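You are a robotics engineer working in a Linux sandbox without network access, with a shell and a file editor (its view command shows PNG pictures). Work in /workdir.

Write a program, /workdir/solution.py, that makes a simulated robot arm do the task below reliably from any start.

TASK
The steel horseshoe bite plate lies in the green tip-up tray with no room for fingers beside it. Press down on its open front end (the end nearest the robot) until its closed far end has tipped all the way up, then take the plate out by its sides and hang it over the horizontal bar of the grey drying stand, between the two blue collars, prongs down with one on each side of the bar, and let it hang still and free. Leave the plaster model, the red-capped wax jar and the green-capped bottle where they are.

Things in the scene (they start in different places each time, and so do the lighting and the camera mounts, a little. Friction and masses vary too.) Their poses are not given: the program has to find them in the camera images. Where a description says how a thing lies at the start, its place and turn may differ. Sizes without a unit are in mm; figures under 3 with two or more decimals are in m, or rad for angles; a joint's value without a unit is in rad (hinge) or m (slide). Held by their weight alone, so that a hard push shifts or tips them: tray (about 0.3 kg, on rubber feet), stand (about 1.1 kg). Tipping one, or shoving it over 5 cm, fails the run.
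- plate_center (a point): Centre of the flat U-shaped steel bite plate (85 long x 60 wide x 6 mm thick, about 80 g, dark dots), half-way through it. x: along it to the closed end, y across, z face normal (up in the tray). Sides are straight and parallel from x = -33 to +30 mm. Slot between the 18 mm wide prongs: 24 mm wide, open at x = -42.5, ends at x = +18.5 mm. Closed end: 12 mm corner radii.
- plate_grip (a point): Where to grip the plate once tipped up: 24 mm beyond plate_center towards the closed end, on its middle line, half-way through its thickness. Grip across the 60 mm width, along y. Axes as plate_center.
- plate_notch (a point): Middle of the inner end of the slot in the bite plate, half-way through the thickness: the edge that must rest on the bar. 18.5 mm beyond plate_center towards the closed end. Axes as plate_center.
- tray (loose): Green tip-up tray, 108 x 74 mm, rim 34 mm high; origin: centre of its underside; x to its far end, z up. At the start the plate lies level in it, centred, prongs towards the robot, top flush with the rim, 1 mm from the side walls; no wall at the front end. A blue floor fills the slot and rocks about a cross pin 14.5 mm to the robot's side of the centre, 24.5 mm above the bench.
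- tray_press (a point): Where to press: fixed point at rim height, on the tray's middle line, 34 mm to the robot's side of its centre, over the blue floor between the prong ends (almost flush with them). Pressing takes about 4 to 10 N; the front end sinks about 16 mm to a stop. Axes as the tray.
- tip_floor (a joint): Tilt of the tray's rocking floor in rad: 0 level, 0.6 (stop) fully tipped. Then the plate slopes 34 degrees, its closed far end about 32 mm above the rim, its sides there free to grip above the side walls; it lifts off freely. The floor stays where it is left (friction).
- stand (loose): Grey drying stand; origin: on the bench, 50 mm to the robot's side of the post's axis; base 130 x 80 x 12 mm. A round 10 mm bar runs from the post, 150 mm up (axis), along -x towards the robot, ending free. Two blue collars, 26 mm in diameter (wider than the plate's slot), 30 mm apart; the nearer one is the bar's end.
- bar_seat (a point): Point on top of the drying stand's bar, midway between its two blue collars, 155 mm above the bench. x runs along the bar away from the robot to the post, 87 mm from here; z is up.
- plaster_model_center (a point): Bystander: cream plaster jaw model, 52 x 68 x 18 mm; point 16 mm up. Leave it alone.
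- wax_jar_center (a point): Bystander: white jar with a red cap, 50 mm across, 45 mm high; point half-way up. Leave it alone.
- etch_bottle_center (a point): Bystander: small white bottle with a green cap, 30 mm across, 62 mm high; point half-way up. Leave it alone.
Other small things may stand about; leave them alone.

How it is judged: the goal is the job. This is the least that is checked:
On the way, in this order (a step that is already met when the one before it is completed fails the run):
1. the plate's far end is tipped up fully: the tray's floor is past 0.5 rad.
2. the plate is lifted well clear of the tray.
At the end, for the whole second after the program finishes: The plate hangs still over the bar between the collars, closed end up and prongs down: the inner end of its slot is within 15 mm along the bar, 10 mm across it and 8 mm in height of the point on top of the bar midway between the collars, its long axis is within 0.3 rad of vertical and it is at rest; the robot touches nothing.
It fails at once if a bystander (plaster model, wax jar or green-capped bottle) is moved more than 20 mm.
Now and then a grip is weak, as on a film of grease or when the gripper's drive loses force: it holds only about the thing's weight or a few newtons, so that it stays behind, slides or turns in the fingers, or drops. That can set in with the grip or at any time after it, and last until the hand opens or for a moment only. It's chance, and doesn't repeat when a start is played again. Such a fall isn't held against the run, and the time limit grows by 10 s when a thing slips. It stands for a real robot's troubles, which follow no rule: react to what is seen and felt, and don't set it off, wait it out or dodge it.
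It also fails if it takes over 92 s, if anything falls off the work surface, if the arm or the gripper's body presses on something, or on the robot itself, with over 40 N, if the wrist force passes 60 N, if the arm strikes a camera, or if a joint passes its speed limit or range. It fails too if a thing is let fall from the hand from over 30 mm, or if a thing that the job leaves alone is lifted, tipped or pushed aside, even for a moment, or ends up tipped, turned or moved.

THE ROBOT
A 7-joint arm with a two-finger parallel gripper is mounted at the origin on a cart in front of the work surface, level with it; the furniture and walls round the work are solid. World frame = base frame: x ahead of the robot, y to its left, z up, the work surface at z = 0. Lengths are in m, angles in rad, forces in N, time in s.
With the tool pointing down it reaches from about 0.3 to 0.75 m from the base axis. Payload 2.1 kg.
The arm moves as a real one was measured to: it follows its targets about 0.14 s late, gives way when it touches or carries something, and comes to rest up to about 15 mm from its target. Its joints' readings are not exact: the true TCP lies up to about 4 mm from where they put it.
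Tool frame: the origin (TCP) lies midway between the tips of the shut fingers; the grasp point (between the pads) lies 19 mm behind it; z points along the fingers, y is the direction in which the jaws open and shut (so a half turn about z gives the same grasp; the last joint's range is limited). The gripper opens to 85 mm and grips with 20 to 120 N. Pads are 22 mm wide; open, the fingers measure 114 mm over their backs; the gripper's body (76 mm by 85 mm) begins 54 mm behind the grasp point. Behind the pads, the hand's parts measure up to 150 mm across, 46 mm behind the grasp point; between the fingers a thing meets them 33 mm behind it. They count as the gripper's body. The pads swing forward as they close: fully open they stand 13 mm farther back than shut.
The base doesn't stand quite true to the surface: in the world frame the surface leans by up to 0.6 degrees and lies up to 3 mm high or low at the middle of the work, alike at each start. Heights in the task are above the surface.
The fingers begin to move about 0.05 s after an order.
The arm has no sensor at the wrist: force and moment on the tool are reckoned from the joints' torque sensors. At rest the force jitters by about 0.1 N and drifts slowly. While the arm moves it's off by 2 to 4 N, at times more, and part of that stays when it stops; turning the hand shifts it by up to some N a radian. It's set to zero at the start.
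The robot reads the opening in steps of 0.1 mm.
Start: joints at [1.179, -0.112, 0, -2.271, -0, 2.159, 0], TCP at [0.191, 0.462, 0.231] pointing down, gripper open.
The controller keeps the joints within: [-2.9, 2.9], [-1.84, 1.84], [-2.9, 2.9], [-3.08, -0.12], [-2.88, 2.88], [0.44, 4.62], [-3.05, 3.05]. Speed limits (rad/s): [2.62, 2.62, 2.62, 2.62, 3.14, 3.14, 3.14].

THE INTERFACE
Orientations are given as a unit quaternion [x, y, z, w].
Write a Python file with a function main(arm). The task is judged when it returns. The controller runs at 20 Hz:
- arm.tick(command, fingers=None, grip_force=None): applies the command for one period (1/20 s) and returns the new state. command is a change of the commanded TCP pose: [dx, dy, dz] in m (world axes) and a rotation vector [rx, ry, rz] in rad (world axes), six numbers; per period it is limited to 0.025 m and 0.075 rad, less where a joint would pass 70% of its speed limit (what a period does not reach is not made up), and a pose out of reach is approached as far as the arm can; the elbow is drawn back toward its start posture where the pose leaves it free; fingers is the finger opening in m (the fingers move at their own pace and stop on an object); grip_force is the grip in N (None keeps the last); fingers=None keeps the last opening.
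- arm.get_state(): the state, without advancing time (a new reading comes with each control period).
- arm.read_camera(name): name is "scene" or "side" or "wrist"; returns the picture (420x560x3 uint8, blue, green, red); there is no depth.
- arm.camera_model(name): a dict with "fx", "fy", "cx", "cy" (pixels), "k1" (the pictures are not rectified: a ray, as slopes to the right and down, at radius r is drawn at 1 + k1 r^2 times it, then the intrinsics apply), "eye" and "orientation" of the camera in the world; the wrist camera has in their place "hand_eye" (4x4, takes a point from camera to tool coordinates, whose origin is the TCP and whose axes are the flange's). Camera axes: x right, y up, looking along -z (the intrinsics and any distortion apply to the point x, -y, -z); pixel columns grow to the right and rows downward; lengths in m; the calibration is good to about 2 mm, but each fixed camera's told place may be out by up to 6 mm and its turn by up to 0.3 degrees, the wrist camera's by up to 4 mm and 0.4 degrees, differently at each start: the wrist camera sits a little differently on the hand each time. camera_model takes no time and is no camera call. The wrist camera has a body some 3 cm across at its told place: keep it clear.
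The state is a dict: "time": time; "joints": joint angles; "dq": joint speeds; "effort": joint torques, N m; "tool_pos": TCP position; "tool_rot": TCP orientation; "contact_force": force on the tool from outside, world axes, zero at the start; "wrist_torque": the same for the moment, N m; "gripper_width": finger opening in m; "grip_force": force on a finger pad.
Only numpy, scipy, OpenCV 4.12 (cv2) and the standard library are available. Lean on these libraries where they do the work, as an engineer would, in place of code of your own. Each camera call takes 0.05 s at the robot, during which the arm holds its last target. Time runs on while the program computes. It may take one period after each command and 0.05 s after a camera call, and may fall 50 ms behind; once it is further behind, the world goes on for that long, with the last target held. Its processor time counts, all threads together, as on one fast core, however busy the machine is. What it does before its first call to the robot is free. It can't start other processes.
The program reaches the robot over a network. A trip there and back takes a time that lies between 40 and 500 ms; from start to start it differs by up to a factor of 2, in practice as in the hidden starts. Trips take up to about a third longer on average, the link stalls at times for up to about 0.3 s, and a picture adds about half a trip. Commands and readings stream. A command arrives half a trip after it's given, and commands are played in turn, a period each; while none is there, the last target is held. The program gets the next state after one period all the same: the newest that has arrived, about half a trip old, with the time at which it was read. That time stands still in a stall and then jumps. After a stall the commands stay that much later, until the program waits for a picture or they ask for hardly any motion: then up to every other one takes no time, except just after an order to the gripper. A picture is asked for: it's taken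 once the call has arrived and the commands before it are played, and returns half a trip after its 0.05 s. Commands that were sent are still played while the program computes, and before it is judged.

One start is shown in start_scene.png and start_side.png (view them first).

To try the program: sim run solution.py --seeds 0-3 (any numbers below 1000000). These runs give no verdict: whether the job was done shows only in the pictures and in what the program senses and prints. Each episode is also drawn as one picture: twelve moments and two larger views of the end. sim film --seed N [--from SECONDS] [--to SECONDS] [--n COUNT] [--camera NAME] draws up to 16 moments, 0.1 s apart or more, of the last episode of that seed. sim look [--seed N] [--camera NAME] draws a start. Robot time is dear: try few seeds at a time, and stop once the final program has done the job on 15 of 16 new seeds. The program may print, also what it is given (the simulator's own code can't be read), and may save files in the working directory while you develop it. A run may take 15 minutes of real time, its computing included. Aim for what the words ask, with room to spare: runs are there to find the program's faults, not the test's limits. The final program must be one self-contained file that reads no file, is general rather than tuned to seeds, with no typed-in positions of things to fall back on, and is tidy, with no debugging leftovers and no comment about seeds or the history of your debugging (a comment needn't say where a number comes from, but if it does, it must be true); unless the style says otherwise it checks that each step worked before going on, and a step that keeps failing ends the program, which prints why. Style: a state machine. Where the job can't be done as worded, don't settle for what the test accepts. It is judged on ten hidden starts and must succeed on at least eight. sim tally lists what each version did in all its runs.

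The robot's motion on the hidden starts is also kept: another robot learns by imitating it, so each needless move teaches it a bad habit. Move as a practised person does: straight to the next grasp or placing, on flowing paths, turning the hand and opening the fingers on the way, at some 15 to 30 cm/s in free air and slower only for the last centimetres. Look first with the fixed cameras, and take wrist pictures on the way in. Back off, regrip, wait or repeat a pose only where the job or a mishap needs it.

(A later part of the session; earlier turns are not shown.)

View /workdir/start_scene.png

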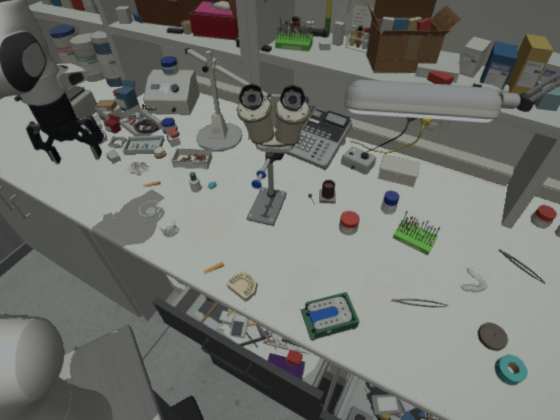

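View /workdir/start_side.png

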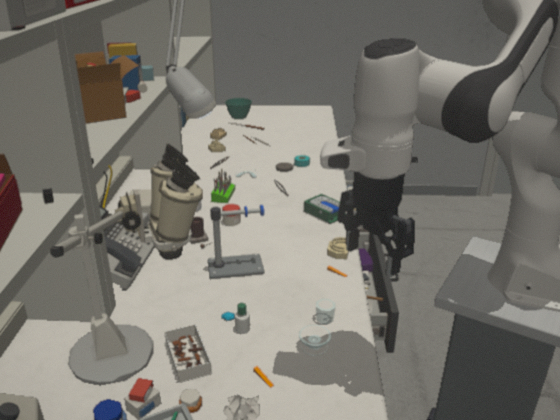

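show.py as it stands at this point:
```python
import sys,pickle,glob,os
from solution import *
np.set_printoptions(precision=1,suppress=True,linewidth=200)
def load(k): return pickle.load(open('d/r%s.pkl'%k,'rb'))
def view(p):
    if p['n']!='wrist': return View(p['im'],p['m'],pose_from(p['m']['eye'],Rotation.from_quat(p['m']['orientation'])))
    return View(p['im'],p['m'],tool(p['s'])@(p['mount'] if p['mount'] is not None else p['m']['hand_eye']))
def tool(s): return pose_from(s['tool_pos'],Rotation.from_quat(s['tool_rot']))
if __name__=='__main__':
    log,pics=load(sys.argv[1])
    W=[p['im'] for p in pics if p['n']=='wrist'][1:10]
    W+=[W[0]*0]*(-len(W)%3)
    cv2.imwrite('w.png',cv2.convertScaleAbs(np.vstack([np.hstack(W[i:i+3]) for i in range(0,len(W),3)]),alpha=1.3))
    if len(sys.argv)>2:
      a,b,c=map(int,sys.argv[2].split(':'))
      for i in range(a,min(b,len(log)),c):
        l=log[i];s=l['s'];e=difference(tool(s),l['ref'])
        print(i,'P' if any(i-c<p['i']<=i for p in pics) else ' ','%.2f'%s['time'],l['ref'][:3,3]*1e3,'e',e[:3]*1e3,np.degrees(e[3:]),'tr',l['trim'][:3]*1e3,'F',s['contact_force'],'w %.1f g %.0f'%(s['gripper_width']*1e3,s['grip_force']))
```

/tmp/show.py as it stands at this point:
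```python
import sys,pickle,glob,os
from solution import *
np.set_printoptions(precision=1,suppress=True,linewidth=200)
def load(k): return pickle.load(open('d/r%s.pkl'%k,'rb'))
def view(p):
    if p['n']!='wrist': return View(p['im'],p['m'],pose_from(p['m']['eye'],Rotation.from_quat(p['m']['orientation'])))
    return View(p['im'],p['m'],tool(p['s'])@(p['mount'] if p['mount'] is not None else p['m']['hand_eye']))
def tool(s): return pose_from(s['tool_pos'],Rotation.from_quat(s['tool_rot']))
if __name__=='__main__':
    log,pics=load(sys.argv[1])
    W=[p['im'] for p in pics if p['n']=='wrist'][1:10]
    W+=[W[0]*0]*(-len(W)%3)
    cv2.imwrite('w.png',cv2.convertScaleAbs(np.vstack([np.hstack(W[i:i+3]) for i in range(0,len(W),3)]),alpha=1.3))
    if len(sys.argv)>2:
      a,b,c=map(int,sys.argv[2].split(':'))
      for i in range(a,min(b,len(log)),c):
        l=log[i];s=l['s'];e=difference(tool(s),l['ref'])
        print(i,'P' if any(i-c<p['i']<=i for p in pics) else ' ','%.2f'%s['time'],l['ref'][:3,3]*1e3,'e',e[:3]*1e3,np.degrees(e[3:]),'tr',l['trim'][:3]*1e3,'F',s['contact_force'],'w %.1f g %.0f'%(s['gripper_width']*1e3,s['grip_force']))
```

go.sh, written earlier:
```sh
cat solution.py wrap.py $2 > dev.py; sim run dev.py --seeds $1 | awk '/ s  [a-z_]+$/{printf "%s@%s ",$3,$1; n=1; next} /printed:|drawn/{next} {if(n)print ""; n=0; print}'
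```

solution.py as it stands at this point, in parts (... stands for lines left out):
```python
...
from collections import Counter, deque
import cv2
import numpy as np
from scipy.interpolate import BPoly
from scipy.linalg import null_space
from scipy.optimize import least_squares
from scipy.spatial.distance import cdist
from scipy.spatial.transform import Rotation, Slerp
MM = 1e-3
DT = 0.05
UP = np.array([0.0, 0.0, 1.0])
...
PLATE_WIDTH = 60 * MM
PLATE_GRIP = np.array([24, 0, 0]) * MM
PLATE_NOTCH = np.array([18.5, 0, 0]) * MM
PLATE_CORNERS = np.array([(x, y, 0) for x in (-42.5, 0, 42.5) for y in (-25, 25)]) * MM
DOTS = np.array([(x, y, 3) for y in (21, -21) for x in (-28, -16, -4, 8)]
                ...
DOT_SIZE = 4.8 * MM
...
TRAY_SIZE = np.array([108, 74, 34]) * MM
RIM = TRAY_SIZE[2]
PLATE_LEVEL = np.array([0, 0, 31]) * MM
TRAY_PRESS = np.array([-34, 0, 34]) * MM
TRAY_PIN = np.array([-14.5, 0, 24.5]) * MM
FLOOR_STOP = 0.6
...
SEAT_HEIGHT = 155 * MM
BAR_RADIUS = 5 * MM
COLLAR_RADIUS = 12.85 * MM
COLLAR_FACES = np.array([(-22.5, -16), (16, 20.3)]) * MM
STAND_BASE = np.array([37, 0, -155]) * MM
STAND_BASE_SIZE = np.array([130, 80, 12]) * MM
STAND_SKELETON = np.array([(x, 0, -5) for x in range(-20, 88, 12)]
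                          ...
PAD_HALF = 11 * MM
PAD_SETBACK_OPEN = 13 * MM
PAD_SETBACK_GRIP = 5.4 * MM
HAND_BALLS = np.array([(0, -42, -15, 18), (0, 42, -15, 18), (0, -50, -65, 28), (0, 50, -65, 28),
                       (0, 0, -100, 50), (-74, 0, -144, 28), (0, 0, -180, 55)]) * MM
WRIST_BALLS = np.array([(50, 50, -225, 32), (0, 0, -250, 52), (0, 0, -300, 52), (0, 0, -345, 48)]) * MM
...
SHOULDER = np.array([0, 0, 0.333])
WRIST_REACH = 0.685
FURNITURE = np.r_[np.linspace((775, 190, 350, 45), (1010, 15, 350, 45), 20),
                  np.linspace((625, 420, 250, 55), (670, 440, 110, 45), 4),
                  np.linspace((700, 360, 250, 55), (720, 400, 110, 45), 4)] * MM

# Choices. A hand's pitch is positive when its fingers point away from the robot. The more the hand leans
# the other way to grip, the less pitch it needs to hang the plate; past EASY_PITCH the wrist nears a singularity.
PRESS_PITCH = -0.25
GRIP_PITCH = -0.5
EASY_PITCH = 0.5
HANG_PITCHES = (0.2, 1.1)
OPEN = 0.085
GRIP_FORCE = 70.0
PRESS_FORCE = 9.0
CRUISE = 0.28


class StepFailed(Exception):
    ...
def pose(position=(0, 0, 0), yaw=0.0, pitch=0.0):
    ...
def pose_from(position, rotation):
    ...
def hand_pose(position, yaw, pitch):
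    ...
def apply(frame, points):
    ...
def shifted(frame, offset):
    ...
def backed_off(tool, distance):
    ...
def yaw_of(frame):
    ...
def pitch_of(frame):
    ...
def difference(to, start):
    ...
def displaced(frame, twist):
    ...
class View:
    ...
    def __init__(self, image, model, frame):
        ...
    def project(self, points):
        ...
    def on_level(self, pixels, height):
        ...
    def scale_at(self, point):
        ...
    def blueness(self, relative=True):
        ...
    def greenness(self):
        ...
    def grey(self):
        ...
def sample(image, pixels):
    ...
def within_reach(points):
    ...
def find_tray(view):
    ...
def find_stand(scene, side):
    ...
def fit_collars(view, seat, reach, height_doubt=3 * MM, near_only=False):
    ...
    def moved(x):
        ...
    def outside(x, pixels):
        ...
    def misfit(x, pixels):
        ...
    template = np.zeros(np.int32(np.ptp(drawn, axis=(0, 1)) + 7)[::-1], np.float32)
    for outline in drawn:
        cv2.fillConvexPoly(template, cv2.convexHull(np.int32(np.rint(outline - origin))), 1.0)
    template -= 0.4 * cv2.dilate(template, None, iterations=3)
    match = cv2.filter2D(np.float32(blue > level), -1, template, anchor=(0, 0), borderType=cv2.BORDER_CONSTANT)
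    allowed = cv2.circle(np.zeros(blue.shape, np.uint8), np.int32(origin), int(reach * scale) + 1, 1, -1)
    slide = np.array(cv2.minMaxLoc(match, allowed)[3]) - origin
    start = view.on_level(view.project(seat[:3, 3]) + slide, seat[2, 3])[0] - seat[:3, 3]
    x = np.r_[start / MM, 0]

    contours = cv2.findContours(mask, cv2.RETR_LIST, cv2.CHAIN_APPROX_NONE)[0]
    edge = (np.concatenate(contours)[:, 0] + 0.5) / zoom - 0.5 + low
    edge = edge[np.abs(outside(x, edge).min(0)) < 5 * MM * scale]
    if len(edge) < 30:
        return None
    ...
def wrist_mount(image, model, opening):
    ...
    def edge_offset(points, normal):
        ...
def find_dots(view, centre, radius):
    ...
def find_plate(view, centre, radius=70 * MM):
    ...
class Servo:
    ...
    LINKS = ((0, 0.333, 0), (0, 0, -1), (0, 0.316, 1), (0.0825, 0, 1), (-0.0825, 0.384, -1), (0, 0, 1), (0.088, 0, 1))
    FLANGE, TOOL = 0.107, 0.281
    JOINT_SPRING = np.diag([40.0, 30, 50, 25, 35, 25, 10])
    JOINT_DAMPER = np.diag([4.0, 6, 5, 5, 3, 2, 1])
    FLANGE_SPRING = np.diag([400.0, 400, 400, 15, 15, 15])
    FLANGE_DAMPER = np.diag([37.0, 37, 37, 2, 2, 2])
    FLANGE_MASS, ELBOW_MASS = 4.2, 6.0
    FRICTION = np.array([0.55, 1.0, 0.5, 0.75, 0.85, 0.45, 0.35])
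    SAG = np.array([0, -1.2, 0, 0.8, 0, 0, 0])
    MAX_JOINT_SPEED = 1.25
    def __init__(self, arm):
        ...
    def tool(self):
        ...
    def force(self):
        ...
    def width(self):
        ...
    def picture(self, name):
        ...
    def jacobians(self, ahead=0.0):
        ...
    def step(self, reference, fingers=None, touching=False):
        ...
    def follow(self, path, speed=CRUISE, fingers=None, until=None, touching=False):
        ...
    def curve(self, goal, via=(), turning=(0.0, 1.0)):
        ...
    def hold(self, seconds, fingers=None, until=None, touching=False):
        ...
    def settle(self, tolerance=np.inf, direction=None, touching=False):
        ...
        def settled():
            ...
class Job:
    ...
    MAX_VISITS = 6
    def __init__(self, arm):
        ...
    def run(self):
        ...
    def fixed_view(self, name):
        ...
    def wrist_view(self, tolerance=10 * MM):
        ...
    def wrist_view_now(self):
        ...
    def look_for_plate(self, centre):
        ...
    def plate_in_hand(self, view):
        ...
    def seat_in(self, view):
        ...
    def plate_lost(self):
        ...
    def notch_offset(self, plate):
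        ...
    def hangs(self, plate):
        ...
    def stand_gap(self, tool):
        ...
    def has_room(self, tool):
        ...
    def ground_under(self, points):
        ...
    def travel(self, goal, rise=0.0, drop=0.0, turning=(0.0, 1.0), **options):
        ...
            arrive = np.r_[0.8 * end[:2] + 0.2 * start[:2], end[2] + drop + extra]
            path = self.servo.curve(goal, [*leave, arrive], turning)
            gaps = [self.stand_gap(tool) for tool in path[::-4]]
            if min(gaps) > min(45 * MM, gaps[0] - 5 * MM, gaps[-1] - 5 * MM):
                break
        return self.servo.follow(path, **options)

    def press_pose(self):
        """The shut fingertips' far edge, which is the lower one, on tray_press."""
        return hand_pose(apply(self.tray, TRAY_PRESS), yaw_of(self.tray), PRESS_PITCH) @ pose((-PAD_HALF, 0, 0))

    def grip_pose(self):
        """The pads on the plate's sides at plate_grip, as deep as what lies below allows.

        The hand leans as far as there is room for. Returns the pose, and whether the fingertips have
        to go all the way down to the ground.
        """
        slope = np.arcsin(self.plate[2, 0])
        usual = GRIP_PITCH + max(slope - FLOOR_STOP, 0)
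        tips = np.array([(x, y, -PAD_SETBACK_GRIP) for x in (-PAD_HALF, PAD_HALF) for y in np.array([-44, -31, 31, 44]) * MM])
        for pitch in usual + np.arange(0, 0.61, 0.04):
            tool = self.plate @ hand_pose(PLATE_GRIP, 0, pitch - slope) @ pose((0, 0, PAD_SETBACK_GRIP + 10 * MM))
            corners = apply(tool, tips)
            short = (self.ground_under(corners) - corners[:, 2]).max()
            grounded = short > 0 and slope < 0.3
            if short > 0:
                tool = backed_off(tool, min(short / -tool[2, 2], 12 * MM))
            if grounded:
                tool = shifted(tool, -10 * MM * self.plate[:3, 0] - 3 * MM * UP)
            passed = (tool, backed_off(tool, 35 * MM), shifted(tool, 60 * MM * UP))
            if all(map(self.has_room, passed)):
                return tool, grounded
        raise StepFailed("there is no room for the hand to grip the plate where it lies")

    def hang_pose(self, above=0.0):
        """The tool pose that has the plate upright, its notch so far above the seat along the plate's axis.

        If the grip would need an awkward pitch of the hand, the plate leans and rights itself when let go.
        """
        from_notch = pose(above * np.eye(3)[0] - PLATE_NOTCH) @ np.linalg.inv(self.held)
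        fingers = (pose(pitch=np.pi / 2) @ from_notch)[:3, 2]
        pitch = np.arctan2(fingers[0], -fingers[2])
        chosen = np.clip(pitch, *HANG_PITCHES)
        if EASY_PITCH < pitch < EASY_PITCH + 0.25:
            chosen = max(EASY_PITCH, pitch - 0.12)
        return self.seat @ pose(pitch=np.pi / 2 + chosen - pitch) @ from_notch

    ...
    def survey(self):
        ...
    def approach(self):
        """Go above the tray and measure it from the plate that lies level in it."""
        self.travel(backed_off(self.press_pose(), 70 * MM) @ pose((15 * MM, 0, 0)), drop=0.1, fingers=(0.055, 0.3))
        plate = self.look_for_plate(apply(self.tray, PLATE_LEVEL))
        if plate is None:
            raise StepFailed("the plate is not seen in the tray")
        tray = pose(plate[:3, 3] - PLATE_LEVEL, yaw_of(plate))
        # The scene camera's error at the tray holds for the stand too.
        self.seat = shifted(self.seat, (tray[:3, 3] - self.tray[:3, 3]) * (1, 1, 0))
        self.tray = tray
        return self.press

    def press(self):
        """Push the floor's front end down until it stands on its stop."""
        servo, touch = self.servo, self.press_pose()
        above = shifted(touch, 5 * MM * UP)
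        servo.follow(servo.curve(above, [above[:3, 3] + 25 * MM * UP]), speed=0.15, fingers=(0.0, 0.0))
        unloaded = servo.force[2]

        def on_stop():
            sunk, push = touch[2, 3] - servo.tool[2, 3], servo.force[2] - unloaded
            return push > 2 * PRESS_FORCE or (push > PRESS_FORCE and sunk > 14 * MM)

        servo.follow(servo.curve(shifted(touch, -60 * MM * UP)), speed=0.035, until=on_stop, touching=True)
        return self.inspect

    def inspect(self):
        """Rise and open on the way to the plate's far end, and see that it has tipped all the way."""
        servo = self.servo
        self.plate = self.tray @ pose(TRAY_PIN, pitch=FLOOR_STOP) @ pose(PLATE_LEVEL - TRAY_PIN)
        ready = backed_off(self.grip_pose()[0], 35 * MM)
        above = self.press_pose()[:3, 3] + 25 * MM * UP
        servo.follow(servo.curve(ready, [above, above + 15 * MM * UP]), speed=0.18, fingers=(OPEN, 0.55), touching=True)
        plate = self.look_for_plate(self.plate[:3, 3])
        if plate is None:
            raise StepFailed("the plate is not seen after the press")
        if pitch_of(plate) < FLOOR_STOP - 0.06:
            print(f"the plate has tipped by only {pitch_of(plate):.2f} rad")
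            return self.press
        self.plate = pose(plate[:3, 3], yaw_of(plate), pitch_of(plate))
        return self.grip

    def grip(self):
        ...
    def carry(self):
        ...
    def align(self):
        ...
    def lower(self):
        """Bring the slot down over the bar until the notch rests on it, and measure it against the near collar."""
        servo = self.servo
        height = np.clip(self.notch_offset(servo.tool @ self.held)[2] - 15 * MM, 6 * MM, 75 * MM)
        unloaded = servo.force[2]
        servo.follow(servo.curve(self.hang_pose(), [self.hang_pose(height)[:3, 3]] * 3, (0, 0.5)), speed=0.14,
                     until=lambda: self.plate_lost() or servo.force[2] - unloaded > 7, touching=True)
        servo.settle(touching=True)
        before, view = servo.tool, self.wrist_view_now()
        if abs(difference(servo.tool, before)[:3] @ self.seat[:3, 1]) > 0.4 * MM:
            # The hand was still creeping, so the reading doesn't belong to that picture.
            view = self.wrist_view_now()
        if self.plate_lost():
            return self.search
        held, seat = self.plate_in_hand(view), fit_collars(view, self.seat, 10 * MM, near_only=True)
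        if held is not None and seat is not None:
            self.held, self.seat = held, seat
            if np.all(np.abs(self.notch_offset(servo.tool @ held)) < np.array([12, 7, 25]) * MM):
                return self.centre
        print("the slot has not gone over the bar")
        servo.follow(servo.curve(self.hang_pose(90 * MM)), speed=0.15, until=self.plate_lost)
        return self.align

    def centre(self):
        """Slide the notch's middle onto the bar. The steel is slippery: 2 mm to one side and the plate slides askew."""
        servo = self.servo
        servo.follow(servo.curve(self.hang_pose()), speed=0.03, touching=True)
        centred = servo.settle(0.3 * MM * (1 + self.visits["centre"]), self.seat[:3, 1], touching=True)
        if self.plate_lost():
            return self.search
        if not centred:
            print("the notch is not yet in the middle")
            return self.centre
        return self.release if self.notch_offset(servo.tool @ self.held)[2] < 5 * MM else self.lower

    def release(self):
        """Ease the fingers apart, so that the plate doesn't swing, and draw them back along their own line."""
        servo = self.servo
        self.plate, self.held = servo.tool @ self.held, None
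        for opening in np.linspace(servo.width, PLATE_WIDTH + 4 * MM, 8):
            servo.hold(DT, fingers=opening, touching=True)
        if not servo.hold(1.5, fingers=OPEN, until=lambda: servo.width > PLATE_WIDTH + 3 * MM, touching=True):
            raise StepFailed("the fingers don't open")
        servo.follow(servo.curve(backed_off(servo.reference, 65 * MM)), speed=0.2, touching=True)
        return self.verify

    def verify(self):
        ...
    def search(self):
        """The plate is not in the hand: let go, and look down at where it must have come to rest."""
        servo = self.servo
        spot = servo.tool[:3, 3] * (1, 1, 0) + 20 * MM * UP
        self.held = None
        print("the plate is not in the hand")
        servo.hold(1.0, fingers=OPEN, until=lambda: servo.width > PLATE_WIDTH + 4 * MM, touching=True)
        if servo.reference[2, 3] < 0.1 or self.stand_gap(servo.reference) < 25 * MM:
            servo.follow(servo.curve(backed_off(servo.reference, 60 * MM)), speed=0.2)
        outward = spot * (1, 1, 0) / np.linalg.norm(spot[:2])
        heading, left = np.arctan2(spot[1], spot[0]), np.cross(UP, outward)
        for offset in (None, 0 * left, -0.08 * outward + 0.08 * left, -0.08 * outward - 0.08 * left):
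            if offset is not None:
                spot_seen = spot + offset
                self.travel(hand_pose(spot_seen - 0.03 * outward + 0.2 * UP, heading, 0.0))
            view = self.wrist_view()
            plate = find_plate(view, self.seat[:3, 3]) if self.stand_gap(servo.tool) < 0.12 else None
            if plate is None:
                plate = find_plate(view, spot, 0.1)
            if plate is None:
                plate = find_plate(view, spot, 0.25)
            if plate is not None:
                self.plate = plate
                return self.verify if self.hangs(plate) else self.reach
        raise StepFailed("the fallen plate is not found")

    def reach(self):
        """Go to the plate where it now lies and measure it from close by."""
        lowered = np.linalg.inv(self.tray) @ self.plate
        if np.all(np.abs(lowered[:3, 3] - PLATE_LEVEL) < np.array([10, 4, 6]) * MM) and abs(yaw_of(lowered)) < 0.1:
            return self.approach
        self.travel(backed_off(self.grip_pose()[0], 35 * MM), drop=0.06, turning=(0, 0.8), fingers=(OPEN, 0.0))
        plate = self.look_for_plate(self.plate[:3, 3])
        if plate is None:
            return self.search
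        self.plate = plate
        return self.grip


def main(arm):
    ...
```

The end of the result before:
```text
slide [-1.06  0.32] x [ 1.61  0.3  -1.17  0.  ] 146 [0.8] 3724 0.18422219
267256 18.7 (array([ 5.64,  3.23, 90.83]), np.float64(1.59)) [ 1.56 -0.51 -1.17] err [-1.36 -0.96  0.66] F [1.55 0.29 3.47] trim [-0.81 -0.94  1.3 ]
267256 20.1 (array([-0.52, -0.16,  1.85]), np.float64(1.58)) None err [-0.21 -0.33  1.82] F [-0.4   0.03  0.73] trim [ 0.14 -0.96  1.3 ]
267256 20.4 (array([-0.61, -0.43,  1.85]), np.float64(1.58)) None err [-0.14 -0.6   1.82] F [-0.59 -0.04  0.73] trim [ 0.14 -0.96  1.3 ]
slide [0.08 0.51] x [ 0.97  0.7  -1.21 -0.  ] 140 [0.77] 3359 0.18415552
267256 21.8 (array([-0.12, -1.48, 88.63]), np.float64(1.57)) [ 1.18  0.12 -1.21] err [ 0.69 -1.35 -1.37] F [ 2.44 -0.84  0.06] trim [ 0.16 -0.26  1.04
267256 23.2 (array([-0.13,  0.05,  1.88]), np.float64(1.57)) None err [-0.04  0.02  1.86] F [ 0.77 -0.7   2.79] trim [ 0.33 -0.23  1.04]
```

```bash
cd /workdir; python3 - <<'E'
s=open('solution.py').read()
def rep(a,b):
    global s
    assert s.count(a)==1,a
    s=s.replace(a,b)
def between(a,b,new):
    global s
    i=s.index(a);j=s.index(b,i);s=s[:i]+new+s[j:]
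rep('''    start = view.on_level(view.project(seat[:3, 3]) + slide, seat[2, 3])[0] - seat[:3, 3]
''','''    if near_only:
        start = view.frame[:3, :2] @ slide / scale
    else:
        start = view.on_level(view.project(seat[:3, 3]) + slide, seat[2, 3])[0] - seat[:3, 3]
''')
rep("HANG_PITCHES = (0.2, 1.1)\n","LEAST_PITCH = 0.2\nMAX_PLATE_LEAN = 0.7\n")
between("        chosen = np.clip(pitch, *HANG","        return self.seat @ pose(pitch",'''        chosen = max(np.clip(pitch, LEAST_PITCH, EASY_PITCH), pitch - MAX_PLATE_LEAN)
''')
rep("np.pi / 2 + chosen - pitch) @ from_notch","np.pi / 2 + chosen - pitch) @ from_notch")
rep('''        servo.follow(servo.curve(self.hang_pose()), speed=0.03, touching=True)
        centred = servo.settle(0.3 * MM * (1 + self.visits["centre"]), self.seat[:3, 1], touching=True)
''','''        resting = self.notch_offset(servo.tool @ self.held)[2] < 6 * MM
        servo.follow(servo.curve(self.hang_pose()), speed=0.03, touching=resting)
        if not resting:
            servo.settle(5 * MM)
            return self.lower
        self.tolerance = 0
        centred = servo.settle(0.3 * MM * (1 + self.visits["centre"]), self.seat[:3, 1], touching=True)
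''')
between("    def centre(","    def release(",'''    def centre(self):
        """Slide the notch's middle onto the bar. The steel is slippery: 2 mm to one side and the plate slides askew."""
        servo = self.servo
        if self.notch_offset(servo.tool @ self.held)[2] > 6 * MM:
            print("the notch is not down on the bar")
            servo.settle(5 * MM)
            return self.lower
        servo.follow(servo.curve(self.hang_pose()), speed=0.03, touching=True)
        for tolerance in (0.6 * MM, 1.0 * MM):
            if servo.settle(tolerance, self.seat[:3, 1], touching=True):
                return self.search if self.plate_lost() else self.release
        print("the notch does not come to the middle")
        return self.lower

''')
rep('''        """The tool pose that has the plate upright, its notch so far above the seat along the plate's axis.

        If the grip would need an awkward pitch of the hand, the plate leans and rights itself when let go.
        """
        from_notch = pose(above * np.eye(3)[0] - PLATE_NOTCH) @ np.linalg.inv(self.held)''','''        """The tool pose that has the plate upright, its notch so far above the seat.

        If the grip would need an awkward pitch of the hand, the plate leans and rights itself when let go.
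        """
        from_notch = pose(-PLATE_NOTCH) @ np.linalg.inv(self.held)''')
rep("        return self.seat @ pose(pitch=np.pi / 2 + chosen - pitch) @ from_notch","""        plate = self.seat @ pose(pitch=np.pi / 2 + chosen - pitch)
        return shifted(plate @ from_notch, above * plate[:3, 0] / plate[2, 0])""")
rep("its notch so far above the seat.","its notch on the seat or drawn up its axis to a height.")
rep("hang_pose(self, above=0.0)","hang_pose(self, height=0.0)");rep("above * plate[:3, 0] / plate[2, 0]","height * plate[:3, 0]")
rep("its notch on the seat or drawn up its axis to a height.","its notch on the seat or drawn back so far along its axis.")
rep("hang_pose(self, height=0.0)","hang_pose(self, back=0.0)");rep("height * plate[:3, 0]","back * plate[:3, 0]")
rep('''        height = np.clip(self.notch_offset(servo.tool @ self.held)[2] - 15 * MM, 6 * MM, 75 * MM)
''','''        back = np.clip(np.linalg.norm(self.notch_offset(servo.tool @ self.held)) - 15 * MM, 6 * MM, 75 * MM)
''')
rep("[self.hang_pose(height)[:3, 3]]","[self.hang_pose(back)[:3, 3]]")
open('solution.py','w').write(s)
E
. ./mk.sh; mk 18 0.066 4; sh go.sh 16 hook.py;  mk 14 0.066 4; sh go.sh 17 hook.py; mk 22 0.0603 4; sh go.sh 18 hook.py
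```

```text
seed 16: ran (30.32 s, 0.25 s of it while the program computed)
  peaks (forces smoothed over 0.04 s; joint_speed as a share of its limit): {'wrist_N': 19.33, 'joint_speed': 0.45}
survey@0.0 approach@0.7 press@4.1 inspect@6.5 grip@8.1 carry@9.3 
    DBG forced loosening
search@10.4 
    the plate is not in the hand
reach@11.3 approach@11.3 press@12.8 inspect@15.8 grip@17.5 carry@18.7 align@20.8 lower@21.1 centre@22.6 release@23.1 verify@24.5 
    the plate hangs still: its notch is [-1.   0.8  0.8] mm along, across and above the seat, its axis 0.049 rad from vertical
    key 255784
    DBG hang [ 0.33  0.12  0.17 -2.46  0.33  3.08 -0.41] rel -0.64 maxdq 1.40 delay 3
1 run
seed 17: ran (28.38 s, 0.23 s of it while the program computed)
  peaks (forces smoothed over 0.04 s; joint_speed as a share of its limit): {'wrist_N': 20.27, 'joint_speed': 0.57}
survey@0.0 approach@0.7 press@4.5 inspect@6.8 grip@8.4 carry@9.5 
    DBG forced loosening
search@11.2 
    the plate is not in the hand
reach@12.1 grip@14.0 carry@15.1 align@17.3 lower@17.9 centre@19.6 release@20.2 verify@21.6 
    the plate hangs still: its notch is [-2.1  1.3  1.2] mm along, across and above the seat, its axis 0.058 rad from vertical
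    key 267256
    DBG hang [ 0.18  0.09  0.15 -2.46  0.9   3.04 -1.07] rel -0.33 maxdq 1.49 delay 2
1 run
seed 18: ran (34.45 s, 0.28 s of it while the program computed)
  peaks (forces smoothed over 0.04 s; joint_speed as a share of its limit): {'wrist_N': 22.76, 'joint_speed': 0.51}
survey@0.0 approach@0.9 press@5.0 inspect@7.4 grip@9.2 carry@10.8 
    DBG forced loosening
search@13.0 
    the plate is not in the hand
reach@14.1 grip@17.8 carry@19.1 align@22.7 lower@23.2 centre@25.1 release@25.7 verify@27.2 
    the plate hangs still: its notch is [-2.8 -1.   0.6] mm along, across and above the seat, its axis 0.049 rad from vertical
    key 265920
    DBG hang [ 0.43  0.02  0.1  -2.62  0.2   3.17 -0.24] rel -0.35 maxdq 1.34 delay 4
1 run
```

```bash
cd /workdir; cat > lamp.py <<'E'
from show import *
np.set_printoptions(precision=2)
log,pics=load(sys.argv[1]);B=np.r_[HAND_BALLS,WRIST_BALLS]
print(pics[-1]['tray'][:3,3],yaw_of(pics[-1]['tray']))
for l in log[40:230:5]:
    t=tool(l['s']);G=(cdist(apply(t,B[:,:3]),FURNITURE[:,:3])-FURNITURE[:,3]-B[:,3:])
    print('%.1f'%l['s']['time'],t[:3,3],'pitch %.2f gap %.0f ball %d'%(np.arcsin(t[2,0]),G.min()*1e3,G.min(1).argmin()),l['s']['contact_force'])
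E
python3 lamp.py 255784; sim film --seed 16 --from 3.5 --to 10 --n 6 --camera scene
```

```text
[0.65 0.09 0.01] 0.4494674227156657
2.8 [0.51 0.2  0.19] pitch -0.18 gap 95 ball 7 [-2.77 -1.69  0.41]
3.1 [0.56 0.16 0.18] pitch -0.21 gap 38 ball 7 [-1.63 -0.5   1.8 ]
3.3 [0.6  0.12 0.15] pitch -0.24 gap 11 ball 7 [-2.84  0.41  0.2 ]
3.6 [0.63 0.1  0.11] pitch -0.25 gap 11 ball 8 [-1.86  0.32  0.79]
3.8 [0.64 0.09 0.1 ] pitch -0.25 gap 6 ball 9 [-1.73 -1.72  2.4 ]
4.4 [0.64 0.09 0.1 ] pitch -0.25 gap 5 ball 9 [-2.2  -1.14  1.77]
4.6 [0.63 0.08 0.09] pitch -0.25 gap 9 ball 9 [-3.52 -2.37  1.35]
4.9 [0.62 0.08 0.06] pitch -0.25 gap 23 ball 9 [-2.   -1.21 -0.61]
5.1 [0.62 0.08 0.05] pitch -0.25 gap 24 ball 10 [-3.   -1.26  0.27]
5.4 [0.61 0.08 0.04] pitch -0.25 gap 23 ball 10 [-2.66 -1.17  2.35]
5.6 [0.61 0.08 0.04] pitch -0.25 gap 21 ball 10 [-2.6  -0.79  6.98]
5.9 [0.61 0.08 0.04] pitch -0.25 gap 21 ball 10 [-3.38 -0.6   7.83]
6.1 [0.61 0.08 0.03] pitch -0.25 gap 20 ball 10 [-3.36  0.15  7.61]
6.4 [0.61 0.08 0.02] pitch -0.25 gap 20 ball 10 [-8.3  -0.66 15.32]
6.6 [0.61 0.08 0.02] pitch -0.25 gap 19 ball 10 [-9.85 -0.67 18.93]
6.9 [0.61 0.08 0.02] pitch -0.25 gap 19 ball 10 [-6.69 -0.89  7.26]
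7.1 [0.62 0.08 0.03] pitch -0.24 gap 24 ball 10 [-2.49 -1.4  -2.12]
7.4 [0.63 0.08 0.07] pitch -0.13 gap 44 ball 9 [-3.72 -1.83 -0.75]
7.6 [0.65 0.09 0.08] pitch -0.06 gap 41 ball 9 [-2.81 -1.68  1.45]
7.9 [0.67 0.1  0.08] pitch -0.06 gap 28 ball 9 [-1.87 -1.71  0.41]
8.4 [0.67 0.1  0.07] pitch -0.06 gap 24 ball 9 [-1.98 -1.15 -0.02]
8.6 [0.67 0.1  0.06] pitch -0.06 gap 24 ball 9 [-3.9   1.02  1.12]
8.9 [0.67 0.1  0.04] pitch -0.06 gap 26 ball 9 [-1.82  0.51  0.86]
9.1 [0.67 0.1  0.04] pitch -0.06 gap 26 ball 9 [-1.84  0.26  0.9 ]
9.4 [0.67 0.1  0.04] pitch -0.05 gap 27 ball 9 [-2.21  0.8   3.56]
9.6 [0.67 0.1  0.04] pitch -0.05 gap 27 ball 9 [-2.6   0.68 -0.5 ]
9.9 [0.67 0.1  0.07] pitch -0.05 gap 29 ball 9 [-2.98 -1.02  0.5 ]
10.1 [0.66 0.11 0.14] pitch 0.00 gap 31 ball 7 [-1.22  0.44  0.74]
10.4 [0.66 0.13 0.17] pitch 0.07 gap 47 ball 6 [-2.4   0.51 -0.85]
10.6 [0.65 0.13 0.17] pitch 0.08 gap 50 ball 6 [-1.61  0.61 -1.23]
10.9 [0.65 0.13 0.17] pitch 0.08 gap 50 ball 6 [-1.85  0.91 -0.58]
11.4 [0.65 0.13 0.17] pitch 0.09 gap 50 ball 6 [-1.61  1.18 -0.98]
11.6 [0.65 0.13 0.17] pitch 0.08 gap 52 ball 6 [-2.13  1.38 -0.81]
11.9 [0.65 0.11 0.17] pitch -0.02 gap 44 ball 7 [-2.67  1.05  0.25]
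12.1 [0.64 0.1  0.15] pitch -0.21 gap 19 ball 7 [-2.74  0.95  1.75]
12.4 [0.64 0.09 0.11] pitch -0.25 gap 9 ball 8 [-3.81  0.09  1.33]
12.9 [0.64 0.09 0.1 ] pitch -0.25 gap 7 ball 9 [-2.88  0.46  1.39]
13.2 [0.64 0.09 0.1 ] pitch -0.25 gap 7 ball 9 [-1.62  0.32  2.36]
picture: /workdir/pics/part_2_16.png
```

```bash
cd /workdir; python3 - <<'E'
s=open('solution.py').read()
def rep(a,b):
    global s
    assert s.count(a)==1,a
    s=s.replace(a,b)
def between(a,b,new):
    global s
    i=s.index(a);j=s.index(b,i);s=s[:i]+new+s[j:]
between("    def press_pose(","    def grip_pose(",'''    def press_poses(self):
        """The pose with the shut fingertips' far edge on tray_press, and the one above it to look from.

        The hand leans, so that this edge is the lower one, as far as there is room for.
        """
        for pitch in np.linspace(PRESS_PITCH, 0, 6):
            touch = hand_pose(apply(self.tray, TRAY_PRESS), yaw_of(self.tray), pitch) @ pose((-PAD_HALF, 0, 0))
            hover = touch @ pose((15 * MM, 0, -70 * MM))
            if all(map(self.has_room, (touch, hover, shifted(hover, 40 * MM * UP)))):
                break
        return touch, hover

''')
rep("backed_off(self.press_pose(), 70 * MM) @ pose((15 * MM, 0, 0))","self.press_poses()[1]")
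rep("self.servo, self.press_pose()","self.servo, self.press_poses()[0]")
rep("above = self.press_pose()[:3, 3]","above = self.press_poses()[0][:3, 3]")
rep('''        lowered = np.linalg.inv(self.tray) @ self.plate
        if np.all(np.abs(lowered[:3, 3] - PLATE_LEVEL) < np.array([10, 4, 6]) * MM) and abs(yaw_of(lowered)) < 0.1:
            return''','''        in_tray = np.linalg.inv(self.tray) @ self.plate
        if np.all(np.abs(in_tray[:3, 3] - PLATE_LEVEL) < np.array([10, 4, 6]) * MM) and abs(yaw_of(in_tray)) < 0.1:
            print("the plate lies level in the tray again")
            return''')
rep('''                spot_seen = spot + offset
                self.travel(hand_pose(spot_seen - 0.03''','''                self.travel(hand_pose(spot + offset - 0.03''')
rep("speed=0.14,\n","speed=0.15,\n")
open('solution.py','w').write(s)
E
sed -n '/^class Job/,$p' solution.py; awk 'length>120{print FILENAME":"FNR": "length}' solution.py; cat > fin.sh <<'E'
sim run solution.py --seeds $1 | awk '/ s  [a-z_]+$/{printf "%s@%s ",$3,$1; n=1; next} /printed:/{next} {if(n)print ""; n=0; print}'
E
sh fin.sh 100-105
```

```text
class Job:
    """State machine: each state is a method that acts, checks the result and returns the next state.

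    survey > approach > press > inspect > grip > carry > align > lower > centre > release > verify
    A plate that has slipped away is taken up again through search > reach > grip.
    """

    MAX_VISITS = 6

    def __init__(self, arm):
        self.servo = Servo(arm)
        self.visits = Counter()
        self.mount = None       # the wrist camera in the tool frame
        self.tray = None
        self.seat = None
        self.plate = None       # in the world, as last seen or, after a slip, as guessed
        self.held = None        # the plate in the tool frame, while it is in the hand

    def run(self):
        state = self.survey
        while state:
            name = state.__name__
            self.visits[name] += 1
            if self.visits[name] > self.MAX_VISITS:
                raise StepFailed(f"the step '{name}' keeps failing")
            print(f"{self.servo.state['time']:5.1f} s  {name}")
            state = state()

    # Sensing

    def fixed_view(self, name):
        image, model = self.servo.picture(name)
        return View(image, model, pose_from(model["eye"], Rotation.from_quat(model["orientation"])))

    def wrist_view(self, tolerance=10 * MM):
        self.servo.settle(tolerance)
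        return self.wrist_view_now()

    def wrist_view_now(self):
        image, model = self.servo.picture("wrist")
        return View(image, model, self.servo.tool @ self.mount)

    def look_for_plate(self, centre):
        """The plate near a point. If a shadow or a glare hides its dots, look again from farther back."""
        for attempt in range(3):
            if attempt:
                self.servo.follow(self.servo.curve(backed_off(self.servo.reference, 20 * MM) @ pose((-10 * MM, 0, 0))))
            plate = find_plate(self.wrist_view(), centre)
            if plate is not None:
                return plate
        return None

    def plate_in_hand(self, view):
        """The held plate in the tool frame, or None if nothing is seen that lies squarely between the pads."""
        tool = self.servo.tool
        plate = find_plate(view, (tool @ self.held)[:3, 3])
        if plate is None:
            return None
        held = np.linalg.inv(tool) @ plate
        return held if held[1, 1] < -np.cos(0.35) and abs(held[1, 3]) < 10 * MM else None

    def seat_in(self, view):
        """The seat, from both collars. Other headings are tried in case the stand has been knocked round."""
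        for turn in (0, 0.2, -0.2, 0.4, -0.4):
            seat = fit_collars(view, self.seat @ pose(yaw=turn), 35 * MM)
            if seat is not None:
                return seat
        return None

    def plate_lost(self):
        return self.servo.width < PLATE_WIDTH - 10 * MM

    def notch_offset(self, plate):
        """Along, across and above the seat."""
        return apply(np.linalg.inv(self.seat) @ plate, PLATE_NOTCH)

    def hangs(self, plate):
        return np.all(np.abs(self.notch_offset(plate)) < np.array([13.5, 8, 7]) * MM) and plate[2, 0] > np.cos(0.26)

    # Planning

    def stand_gap(self, tool):
        """Clearance of the hand, and of the plate in it, from the stand's bar and post."""
        balls = HAND_BALLS
        if self.held is not None:
            balls = np.r_[balls, np.c_[apply(self.held, PLATE_CORNERS), np.full(len(PLATE_CORNERS), 5 * MM)]]
        return (cdist(apply(tool, balls[:, :3]), apply(self.seat, STAND_SKELETON)).min(1) - balls[:, 3]).min()

    def has_room(self, tool):
        """Whether the wrist is within reach, and the hand clear of the furniture, the stand and the tray."""
        balls = np.r_[HAND_BALLS, WRIST_BALLS]
        centres, radii = apply(tool, balls[:, :3]), balls[:, 3]
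        furniture = cdist(centres, FURNITURE[:, :3]) - FURNITURE[:, 3] - radii[:, None]
        beyond = np.abs(apply(np.linalg.inv(self.tray), centres) - RIM / 2 * UP) - TRAY_SIZE / 2
        tray = np.linalg.norm(np.maximum(beyond, 0), axis=1) - radii
        behind_pads = balls[:, 2] < -50 * MM
        wrist = apply(tool, (-88 * MM, 0, -Servo.TOOL))
        return (np.linalg.norm(wrist - SHOULDER) < WRIST_REACH and furniture.min() > 20 * MM
                and self.stand_gap(tool) > 5 * MM and tray[behind_pads].min() > 0)

    def ground_under(self, points):
        """Height of the bench, the tray or the stand's base below each point."""
        heights = np.full(len(points), self.tray[2, 3])
        for frame, size in ((self.tray, TRAY_SIZE), (self.seat @ pose(STAND_BASE), STAND_BASE_SIZE)):
            over = np.all(np.abs(apply(np.linalg.inv(frame), points)[:, :2]) < size[:2] / 2 + 2 * MM, axis=1)
            heights[over] = self.tray[2, 3] + size[2]
        return heights

    def travel(self, goal, rise=0.0, drop=0.0, turning=(0.0, 1.0), **options):
        """Leave upwards and arrive from above, on the lowest arc that keeps clear of the stand."""
        start, end = self.servo.reference[:3, 3], goal[:3, 3]
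        for extra in np.arange(0, 0.31, 0.03):
            leave = [(2 * start + end) / 3 + extra * UP]
            if rise:
                leave = [start + 0.5 * rise * UP, start + (rise + extra) * UP]
            arrive = np.r_[0.8 * end[:2] + 0.2 * start[:2], end[2] + drop + extra]
            path = self.servo.curve(goal, [*leave, arrive], turning)
            gaps = [self.stand_gap(tool) for tool in path[::-4]]
            if min(gaps) > min(45 * MM, gaps[0] - 5 * MM, gaps[-1] - 5 * MM):
                break
        return self.servo.follow(path, **options)

    def press_poses(self):
        """The pose with the shut fingertips' far edge on tray_press, and the one above it to look from.

        The hand leans, so that this edge is the lower one, as far as there is room for.
        """
        for pitch in np.linspace(PRESS_PITCH, 0, 6):
            touch = hand_pose(apply(self.tray, TRAY_PRESS), yaw_of(self.tray), pitch) @ pose((-PAD_HALF, 0, 0))
            hover = touch @ pose((15 * MM, 0, -70 * MM))
            if all(map(self.has_room, (touch, hover, shifted(hover, 40 * MM * UP)))):
                break
        return touch, hover

    def grip_pose(self):
        """The pads on the plate's sides at plate_grip, as deep as what lies below allows.

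        The hand leans as far as there is room for. Returns the pose, and whether the fingertips have
        to go all the way down to the ground.
        """
        slope = np.arcsin(self.plate[2, 0])
        usual = GRIP_PITCH + max(slope - FLOOR_STOP, 0)
        tips = np.array([(x, y, -PAD_SETBACK_GRIP) for x in (-PAD_HALF, PAD_HALF) for y in np.array([-44, -31, 31, 44]) * MM])
        for pitch in usual + np.arange(0, 0.61, 0.04):
            tool = self.plate @ hand_pose(PLATE_GRIP, 0, pitch - slope) @ pose((0, 0, PAD_SETBACK_GRIP + 10 * MM))
            corners = apply(tool, tips)
            short = (self.ground_under(corners) - corners[:, 2]).max()
            grounded = short > 0 and slope < 0.3
            if short > 0:
                tool = backed_off(tool, min(short / -tool[2, 2], 12 * MM))
            if grounded:
                tool = shifted(tool, -10 * MM * self.plate[:3, 0] - 3 * MM * UP)
            passed = (tool, backed_off(tool, 35 * MM), shifted(tool, 60 * MM * UP))
            if all(map(self.has_room, passed)):
                return tool, grounded
        raise StepFailed("there is no room for the hand to grip the plate where it lies")

    def hang_pose(self, back=0.0):
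        """The tool pose that has the plate upright, its notch on the seat or drawn back so far along its axis.

        If the grip would need an awkward pitch of the hand, the plate leans and rights itself when let go.
        """
        from_notch = pose(-PLATE_NOTCH) @ np.linalg.inv(self.held)
        fingers = (pose(pitch=np.pi / 2) @ from_notch)[:3, 2]
        pitch = np.arctan2(fingers[0], -fingers[2])
        chosen = max(np.clip(pitch, LEAST_PITCH, EASY_PITCH), pitch - MAX_PLATE_LEAN)
        plate = self.seat @ pose(pitch=np.pi / 2 + chosen - pitch)
        return shifted(plate @ from_notch, back * plate[:3, 0])

    # States

    def survey(self):
        """Find the tray and the stand with the fixed cameras."""
        scene, side = self.fixed_view("scene"), self.fixed_view("side")
        self.mount = wrist_mount(*self.servo.picture("wrist"), self.servo.width)
        self.tray, self.seat = find_tray(scene), find_stand(scene, side)
        if self.tray is None or self.seat is None:
            print("the tray or the stand is not seen")
            return self.survey
        return self.approach

    def approach(self):
        """Go above the tray and measure it from the plate that lies level in it."""
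        self.travel(self.press_poses()[1], drop=0.1, fingers=(0.055, 0.3))
        plate = self.look_for_plate(apply(self.tray, PLATE_LEVEL))
        if plate is None:
            raise StepFailed("the plate is not seen in the tray")
        tray = pose(plate[:3, 3] - PLATE_LEVEL, yaw_of(plate))
        # The scene camera's error at the tray holds for the stand too.
        self.seat = shifted(self.seat, (tray[:3, 3] - self.tray[:3, 3]) * (1, 1, 0))
        self.tray = tray
        return self.press

    def press(self):
        """Push the floor's front end down until it stands on its stop."""
        servo, touch = self.servo, self.press_poses()[0]
        above = shifted(touch, 5 * MM * UP)
        servo.follow(servo.curve(above, [above[:3, 3] + 25 * MM * UP]), speed=0.15, fingers=(0.0, 0.0))
        unloaded = servo.force[2]

        def on_stop():
            sunk, push = touch[2, 3] - servo.tool[2, 3], servo.force[2] - unloaded
            return push > 2 * PRESS_FORCE or (push > PRESS_FORCE and sunk > 14 * MM)

        servo.follow(servo.curve(shifted(touch, -60 * MM * UP)), speed=0.035, until=on_stop, touching=True)
        return self.inspect

    def inspect(self):
        """Rise and open on the way to the plate's far end, and see that it has tipped all the way."""
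        servo = self.servo
        self.plate = self.tray @ pose(TRAY_PIN, pitch=FLOOR_STOP) @ pose(PLATE_LEVEL - TRAY_PIN)
        ready = backed_off(self.grip_pose()[0], 35 * MM)
        above = self.press_poses()[0][:3, 3] + 25 * MM * UP
        servo.follow(servo.curve(ready, [above, above + 15 * MM * UP]), speed=0.18, fingers=(OPEN, 0.55), touching=True)
        plate = self.look_for_plate(self.plate[:3, 3])
        if plate is None:
            raise StepFailed("the plate is not seen after the press")
        if pitch_of(plate) < FLOOR_STOP - 0.06:
            print(f"the plate has tipped by only {pitch_of(plate):.2f} rad")
            return self.press
        self.plate = pose(plate[:3, 3], yaw_of(plate), pitch_of(plate))
        return self.grip

    def grip(self):
        """Slide the pads down beside the plate and close them."""
        servo = self.servo
        goal, grounded = self.grip_pose()
        path = servo.curve(goal, [backed_off(goal, 20 * MM)[:3, 3]] * 2, (0, 0.6))
        servo.follow(path, speed=0.1, fingers=(PLATE_WIDTH + 14 * MM, 0.0), touching=grounded)
        servo.settle(np.inf if grounded else 2.8 * MM, touching=grounded)
        for _ in range(3):
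            firm = servo.hold(1.2, fingers=0.0, until=lambda: servo.state["grip_force"] > 0.4 * GRIP_FORCE, touching=True)
            if abs(servo.width - PLATE_WIDTH) > 6 * MM:
                print("the fingers have missed the plate")
                return self.search
            if firm:
                self.held = np.linalg.inv(servo.tool) @ self.plate
                between_collars = np.all(np.abs(self.notch_offset(self.plate)) < 16 * MM)
                return self.lower if between_collars else self.carry
            print("the grip is weak")
            servo.hold(1.0, fingers=PLATE_WIDTH + 14 * MM, until=lambda: servo.width > PLATE_WIDTH + 8 * MM, touching=True)
        raise StepFailed("the grip stays weak")

    def carry(self):
        """Lift straight up and swing the plate upright, to where its prongs are just above the bar."""
        servo = self.servo
        if self.plate[2, 3] > 0.1:
            # It has caught on the wrong part of the bar, and comes off along its slot.
            servo.follow(servo.curve(shifted(servo.reference, 80 * MM * self.plate[:3, 0])), speed=0.12)
        rise = max(0.24 - servo.reference[2, 3], 0.03)
        if not self.travel(self.hang_pose(90 * MM), rise, 0.03, turning=(0.1, 0.95), until=self.plate_lost):
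            return self.search
        return self.align

    def align(self):
        """Measure the plate in the hand and the collars, in one picture."""
        servo, view = self.servo, self.wrist_view(4 * MM)
        if self.plate_lost():
            return self.search
        held, seat = self.plate_in_hand(view), self.seat_in(view)
        if held is None or seat is None:
            print("the plate or the collars are not seen")
            aside = 0.1 * (-1) ** self.visits["align"]
            servo.follow(servo.curve(displaced(self.hang_pose(105 * MM), np.r_[0, 0, 0, aside * UP])))
            return self.align
        self.held, self.seat = held, seat
        ready = self.hang_pose(90 * MM)
        if np.linalg.norm(difference(ready, servo.reference)[3:]) > 0.3:
            print("the plate is not square to the bar")
            servo.follow(servo.curve(ready), until=self.plate_lost)
            return self.align
        return self.lower

    def lower(self):
        """Bring the slot down over the bar until the notch rests on it, and measure it against the near collar."""
        servo = self.servo
        back = np.clip(np.linalg.norm(self.notch_offset(servo.tool @ self.held)) - 15 * MM, 6 * MM, 75 * MM)
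        unloaded = servo.force[2]
        servo.follow(servo.curve(self.hang_pose(), [self.hang_pose(back)[:3, 3]] * 3, (0, 0.5)), speed=0.15,
                     until=lambda: self.plate_lost() or servo.force[2] - unloaded > 7, touching=True)
        servo.settle(touching=True)
        before, view = servo.tool, self.wrist_view_now()
        if abs(difference(servo.tool, before)[:3] @ self.seat[:3, 1]) > 0.4 * MM:
            # The hand was still creeping, so the reading doesn't belong to that picture.
            view = self.wrist_view_now()
        if self.plate_lost():
            return self.search
        held, seat = self.plate_in_hand(view), fit_collars(view, self.seat, 10 * MM, near_only=True)
        if held is not None and seat is not None:
            self.held, self.seat = held, seat
            if np.all(np.abs(self.notch_offset(servo.tool @ held)) < np.array([12, 7, 25]) * MM):
                return self.centre
        print("the slot has not gone over the bar")
        servo.follow(servo.curve(self.hang_pose(90 * MM)), speed=0.15, until=self.plate_lost)
        return self.align

    def centre(self):
        """Slide the notch's middle onto the bar. The steel is slippery: 2 mm to one side and the plate slides askew."""
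        servo = self.servo
        if self.notch_offset(servo.tool @ self.held)[2] > 6 * MM:
            print("the notch is not down on the bar")
            servo.settle(5 * MM)
            return self.lower
        servo.follow(servo.curve(self.hang_pose()), speed=0.03, touching=True)
        for tolerance in (0.6 * MM, 1.0 * MM):
            if servo.settle(tolerance, self.seat[:3, 1], touching=True):
                return self.search if self.plate_lost() else self.release
        print("the notch does not come to the middle")
        return self.lower

    def release(self):
        """Ease the fingers apart, so that the plate doesn't swing, and draw them back along their own line."""
        servo = self.servo
        self.plate, self.held = servo.tool @ self.held, None
        for opening in np.linspace(servo.width, PLATE_WIDTH + 4 * MM, 8):
            servo.hold(DT, fingers=opening, touching=True)
        if not servo.hold(1.5, fingers=OPEN, until=lambda: servo.width > PLATE_WIDTH + 3 * MM, touching=True):
            raise StepFailed("the fingers don't open")
        servo.follow(servo.curve(backed_off(servo.reference, 65 * MM)), speed=0.2, touching=True)
        return self.verify

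    def verify(self):
        """Watch the plate until three pictures in a row show it hanging in the same place."""
        sightings = deque(maxlen=3)
        for count in range(40):
            plate = self.look_for_plate(self.plate[:3, 3])
            if plate is None:
                return self.search
            self.plate = plate
            sightings.append(plate)
            swing = max(np.linalg.norm(plate[:3, 0] - earlier[:3, 0]) for earlier in sightings)
            if len(sightings) == 3 and swing < 0.008:
                break
            # Uneven gaps, so that the pictures can't keep step with a swing.
            self.servo.hold(0.1 * (count % 2))
        else:
            raise StepFailed("the plate does not come to rest")
        if not self.hangs(plate):
            print("the plate does not hang right")
            return self.reach
        print(f"the plate hangs still: its notch is {np.round(self.notch_offset(plate) / MM, 1)} mm along, across and "
              f"above the seat, its axis {np.arccos(plate[2, 0]):.3f} rad from vertical")
        return None

    def search(self):
        """The plate is not in the hand: let go, and look down at where it must have come to rest."""
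        servo = self.servo
        spot = servo.tool[:3, 3] * (1, 1, 0) + 20 * MM * UP
        self.held = None
        print("the plate is not in the hand")
        servo.hold(1.0, fingers=OPEN, until=lambda: servo.width > PLATE_WIDTH + 4 * MM, touching=True)
        if servo.reference[2, 3] < 0.1 or self.stand_gap(servo.reference) < 25 * MM:
            servo.follow(servo.curve(backed_off(servo.reference, 60 * MM)), speed=0.2)
        outward = spot * (1, 1, 0) / np.linalg.norm(spot[:2])
        heading, left = np.arctan2(spot[1], spot[0]), np.cross(UP, outward)
        for offset in (None, 0 * left, -0.08 * outward + 0.08 * left, -0.08 * outward - 0.08 * left):
            if offset is not None:
                self.travel(hand_pose(spot + offset - 0.03 * outward + 0.2 * UP, heading, 0.0))
            view = self.wrist_view()
            plate = find_plate(view, self.seat[:3, 3]) if self.stand_gap(servo.tool) < 0.12 else None
            if plate is None:
                plate = find_plate(view, spot, 0.1)
            if plate is None:
                plate = find_plate(view, spot, 0.25)
            if plate is not None:
                self.plate = plate
                return self.verify if self.hangs(plate) else self.reach
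        raise StepFailed("the fallen plate is not found")

    def reach(self):
        """Go to the plate where it now lies and measure it from close by."""
        in_tray = np.linalg.inv(self.tray) @ self.plate
        if np.all(np.abs(in_tray[:3, 3] - PLATE_LEVEL) < np.array([10, 4, 6]) * MM) and abs(yaw_of(in_tray)) < 0.1:
            print("the plate lies level in the tray again")
            return self.approach
        self.travel(backed_off(self.grip_pose()[0], 35 * MM), drop=0.06, turning=(0, 0.8), fingers=(OPEN, 0.0))
        plate = self.look_for_plate(self.plate[:3, 3])
        if plate is None:
            return self.search
        self.plate = plate
        return self.grip


def main(arm):
    try:
        Job(arm).run()
    except StepFailed as reason:
        print(f"stopped: {reason}")
solution.py:714: 126
solution.py:803: 122
solution.py:812: 123
seed 100: ran (19.02 s, 0.21 s of it while the program computed)
  peaks (forces smoothed over 0.04 s; joint_speed as a share of its limit): {'wrist_N': 19.07, 'joint_speed': 0.5}
survey@0.0 approach@0.7 press@4.6 inspect@6.9 grip@8.6 carry@9.7 align@12.4 lower@12.9 centre@14.6 release@15.2 verify@16.6 
    the plate hangs still: its notch is [ 0.3 -0.1 -0.2] mm along, across and above the seat, its axis 0.010 rad from vertical
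seed 101: ran (19.75 s, 0.2 s of it while the program computed)
  peaks (forces smoothed over 0.04 s; joint_speed as a share of its limit): {'wrist_N': 23.36, 'joint_speed': 0.48}
survey@0.0 approach@0.9 press@4.6 inspect@7.0 grip@8.8 carry@10.3 align@12.7 lower@13.6 centre@15.2 release@15.5 verify@17.0 
    the plate hangs still: its notch is [ 0.  -0.2  1.4] mm along, across and above the seat, its axis 0.033 rad from vertical
seed 102: ran (18.42 s, 0.22 s of it while the program computed)
  peaks (forces smoothed over 0.04 s; joint_speed as a share of its limit): {'wrist_N': 22.65, 'joint_speed': 0.47}
survey@0.0 approach@0.7 press@4.2 inspect@6.6 grip@8.3 carry@9.6 align@12.0 lower@12.5 centre@14.1 release@14.5 verify@15.9 
    the plate hangs still: its notch is [ 0.9 -0.2  0.4] mm along, across and above the seat, its axis 0.008 rad from vertical
seed 103: ran (18.09 s, 0.21 s of it while the program computed)
  peaks (forces smoothed over 0.04 s; joint_speed as a share of its limit): {'wrist_N': 23.29, 'joint_speed': 0.41}
survey@0.0 approach@0.8 press@3.9 inspect@6.2 grip@7.9 carry@9.0 align@11.5 lower@12.0 centre@13.8 release@14.2 verify@15.6 
    the plate hangs still: its notch is [ 1.  -1.3 -0.6] mm along, across and above the seat, its axis 0.076 rad from vertical
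seed 104: ran (21.51 s, 0.2 s of it while the program computed)
  peaks (forces smoothed over 0.04 s; joint_speed as a share of its limit): {'wrist_N': 19.68, 'joint_speed': 0.32}
survey@0.0 approach@0.8 press@4.4 inspect@6.8 grip@8.5 carry@9.7 align@11.7 lower@12.2 centre@13.7 release@14.7 verify@16.1 
    the plate hangs still: its notch is [-0.8 -0.8 -0.5] mm along, across and above the seat, its axis 0.052 rad from vertical
seed 105: ran (19.02 s, 0.2 s of it while the program computed)
  peaks (forces smoothed over 0.04 s; joint_speed as a share of its limit): {'wrist_N': 20.89, 'joint_speed': 0.47}
survey@0.0 approach@0.8 press@4.2 inspect@6.5 grip@8.3 carry@9.7 align@12.0 lower@12.6 centre@14.4 release@15.0 verify@16.4 
    the plate hangs still: its notch is [-0.7 -0.7  0.8] mm along, across and above the seat, its axis 0.017 rad from vertical
seed 100 drawn, picture: /workdir/pics/film_49_100.png
seed 101 drawn, picture: /workdir/pics/film_49_101.png
seed 102 drawn, picture: /workdir/pics/film_49_102.png
seed 103 drawn, picture: /workdir/pics/film_49_103.png
seed 104 drawn, picture: /workdir/pics/film_49_104.png
seed 105 drawn, picture: /workdir/pics/film_49_105.png
6 run
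```

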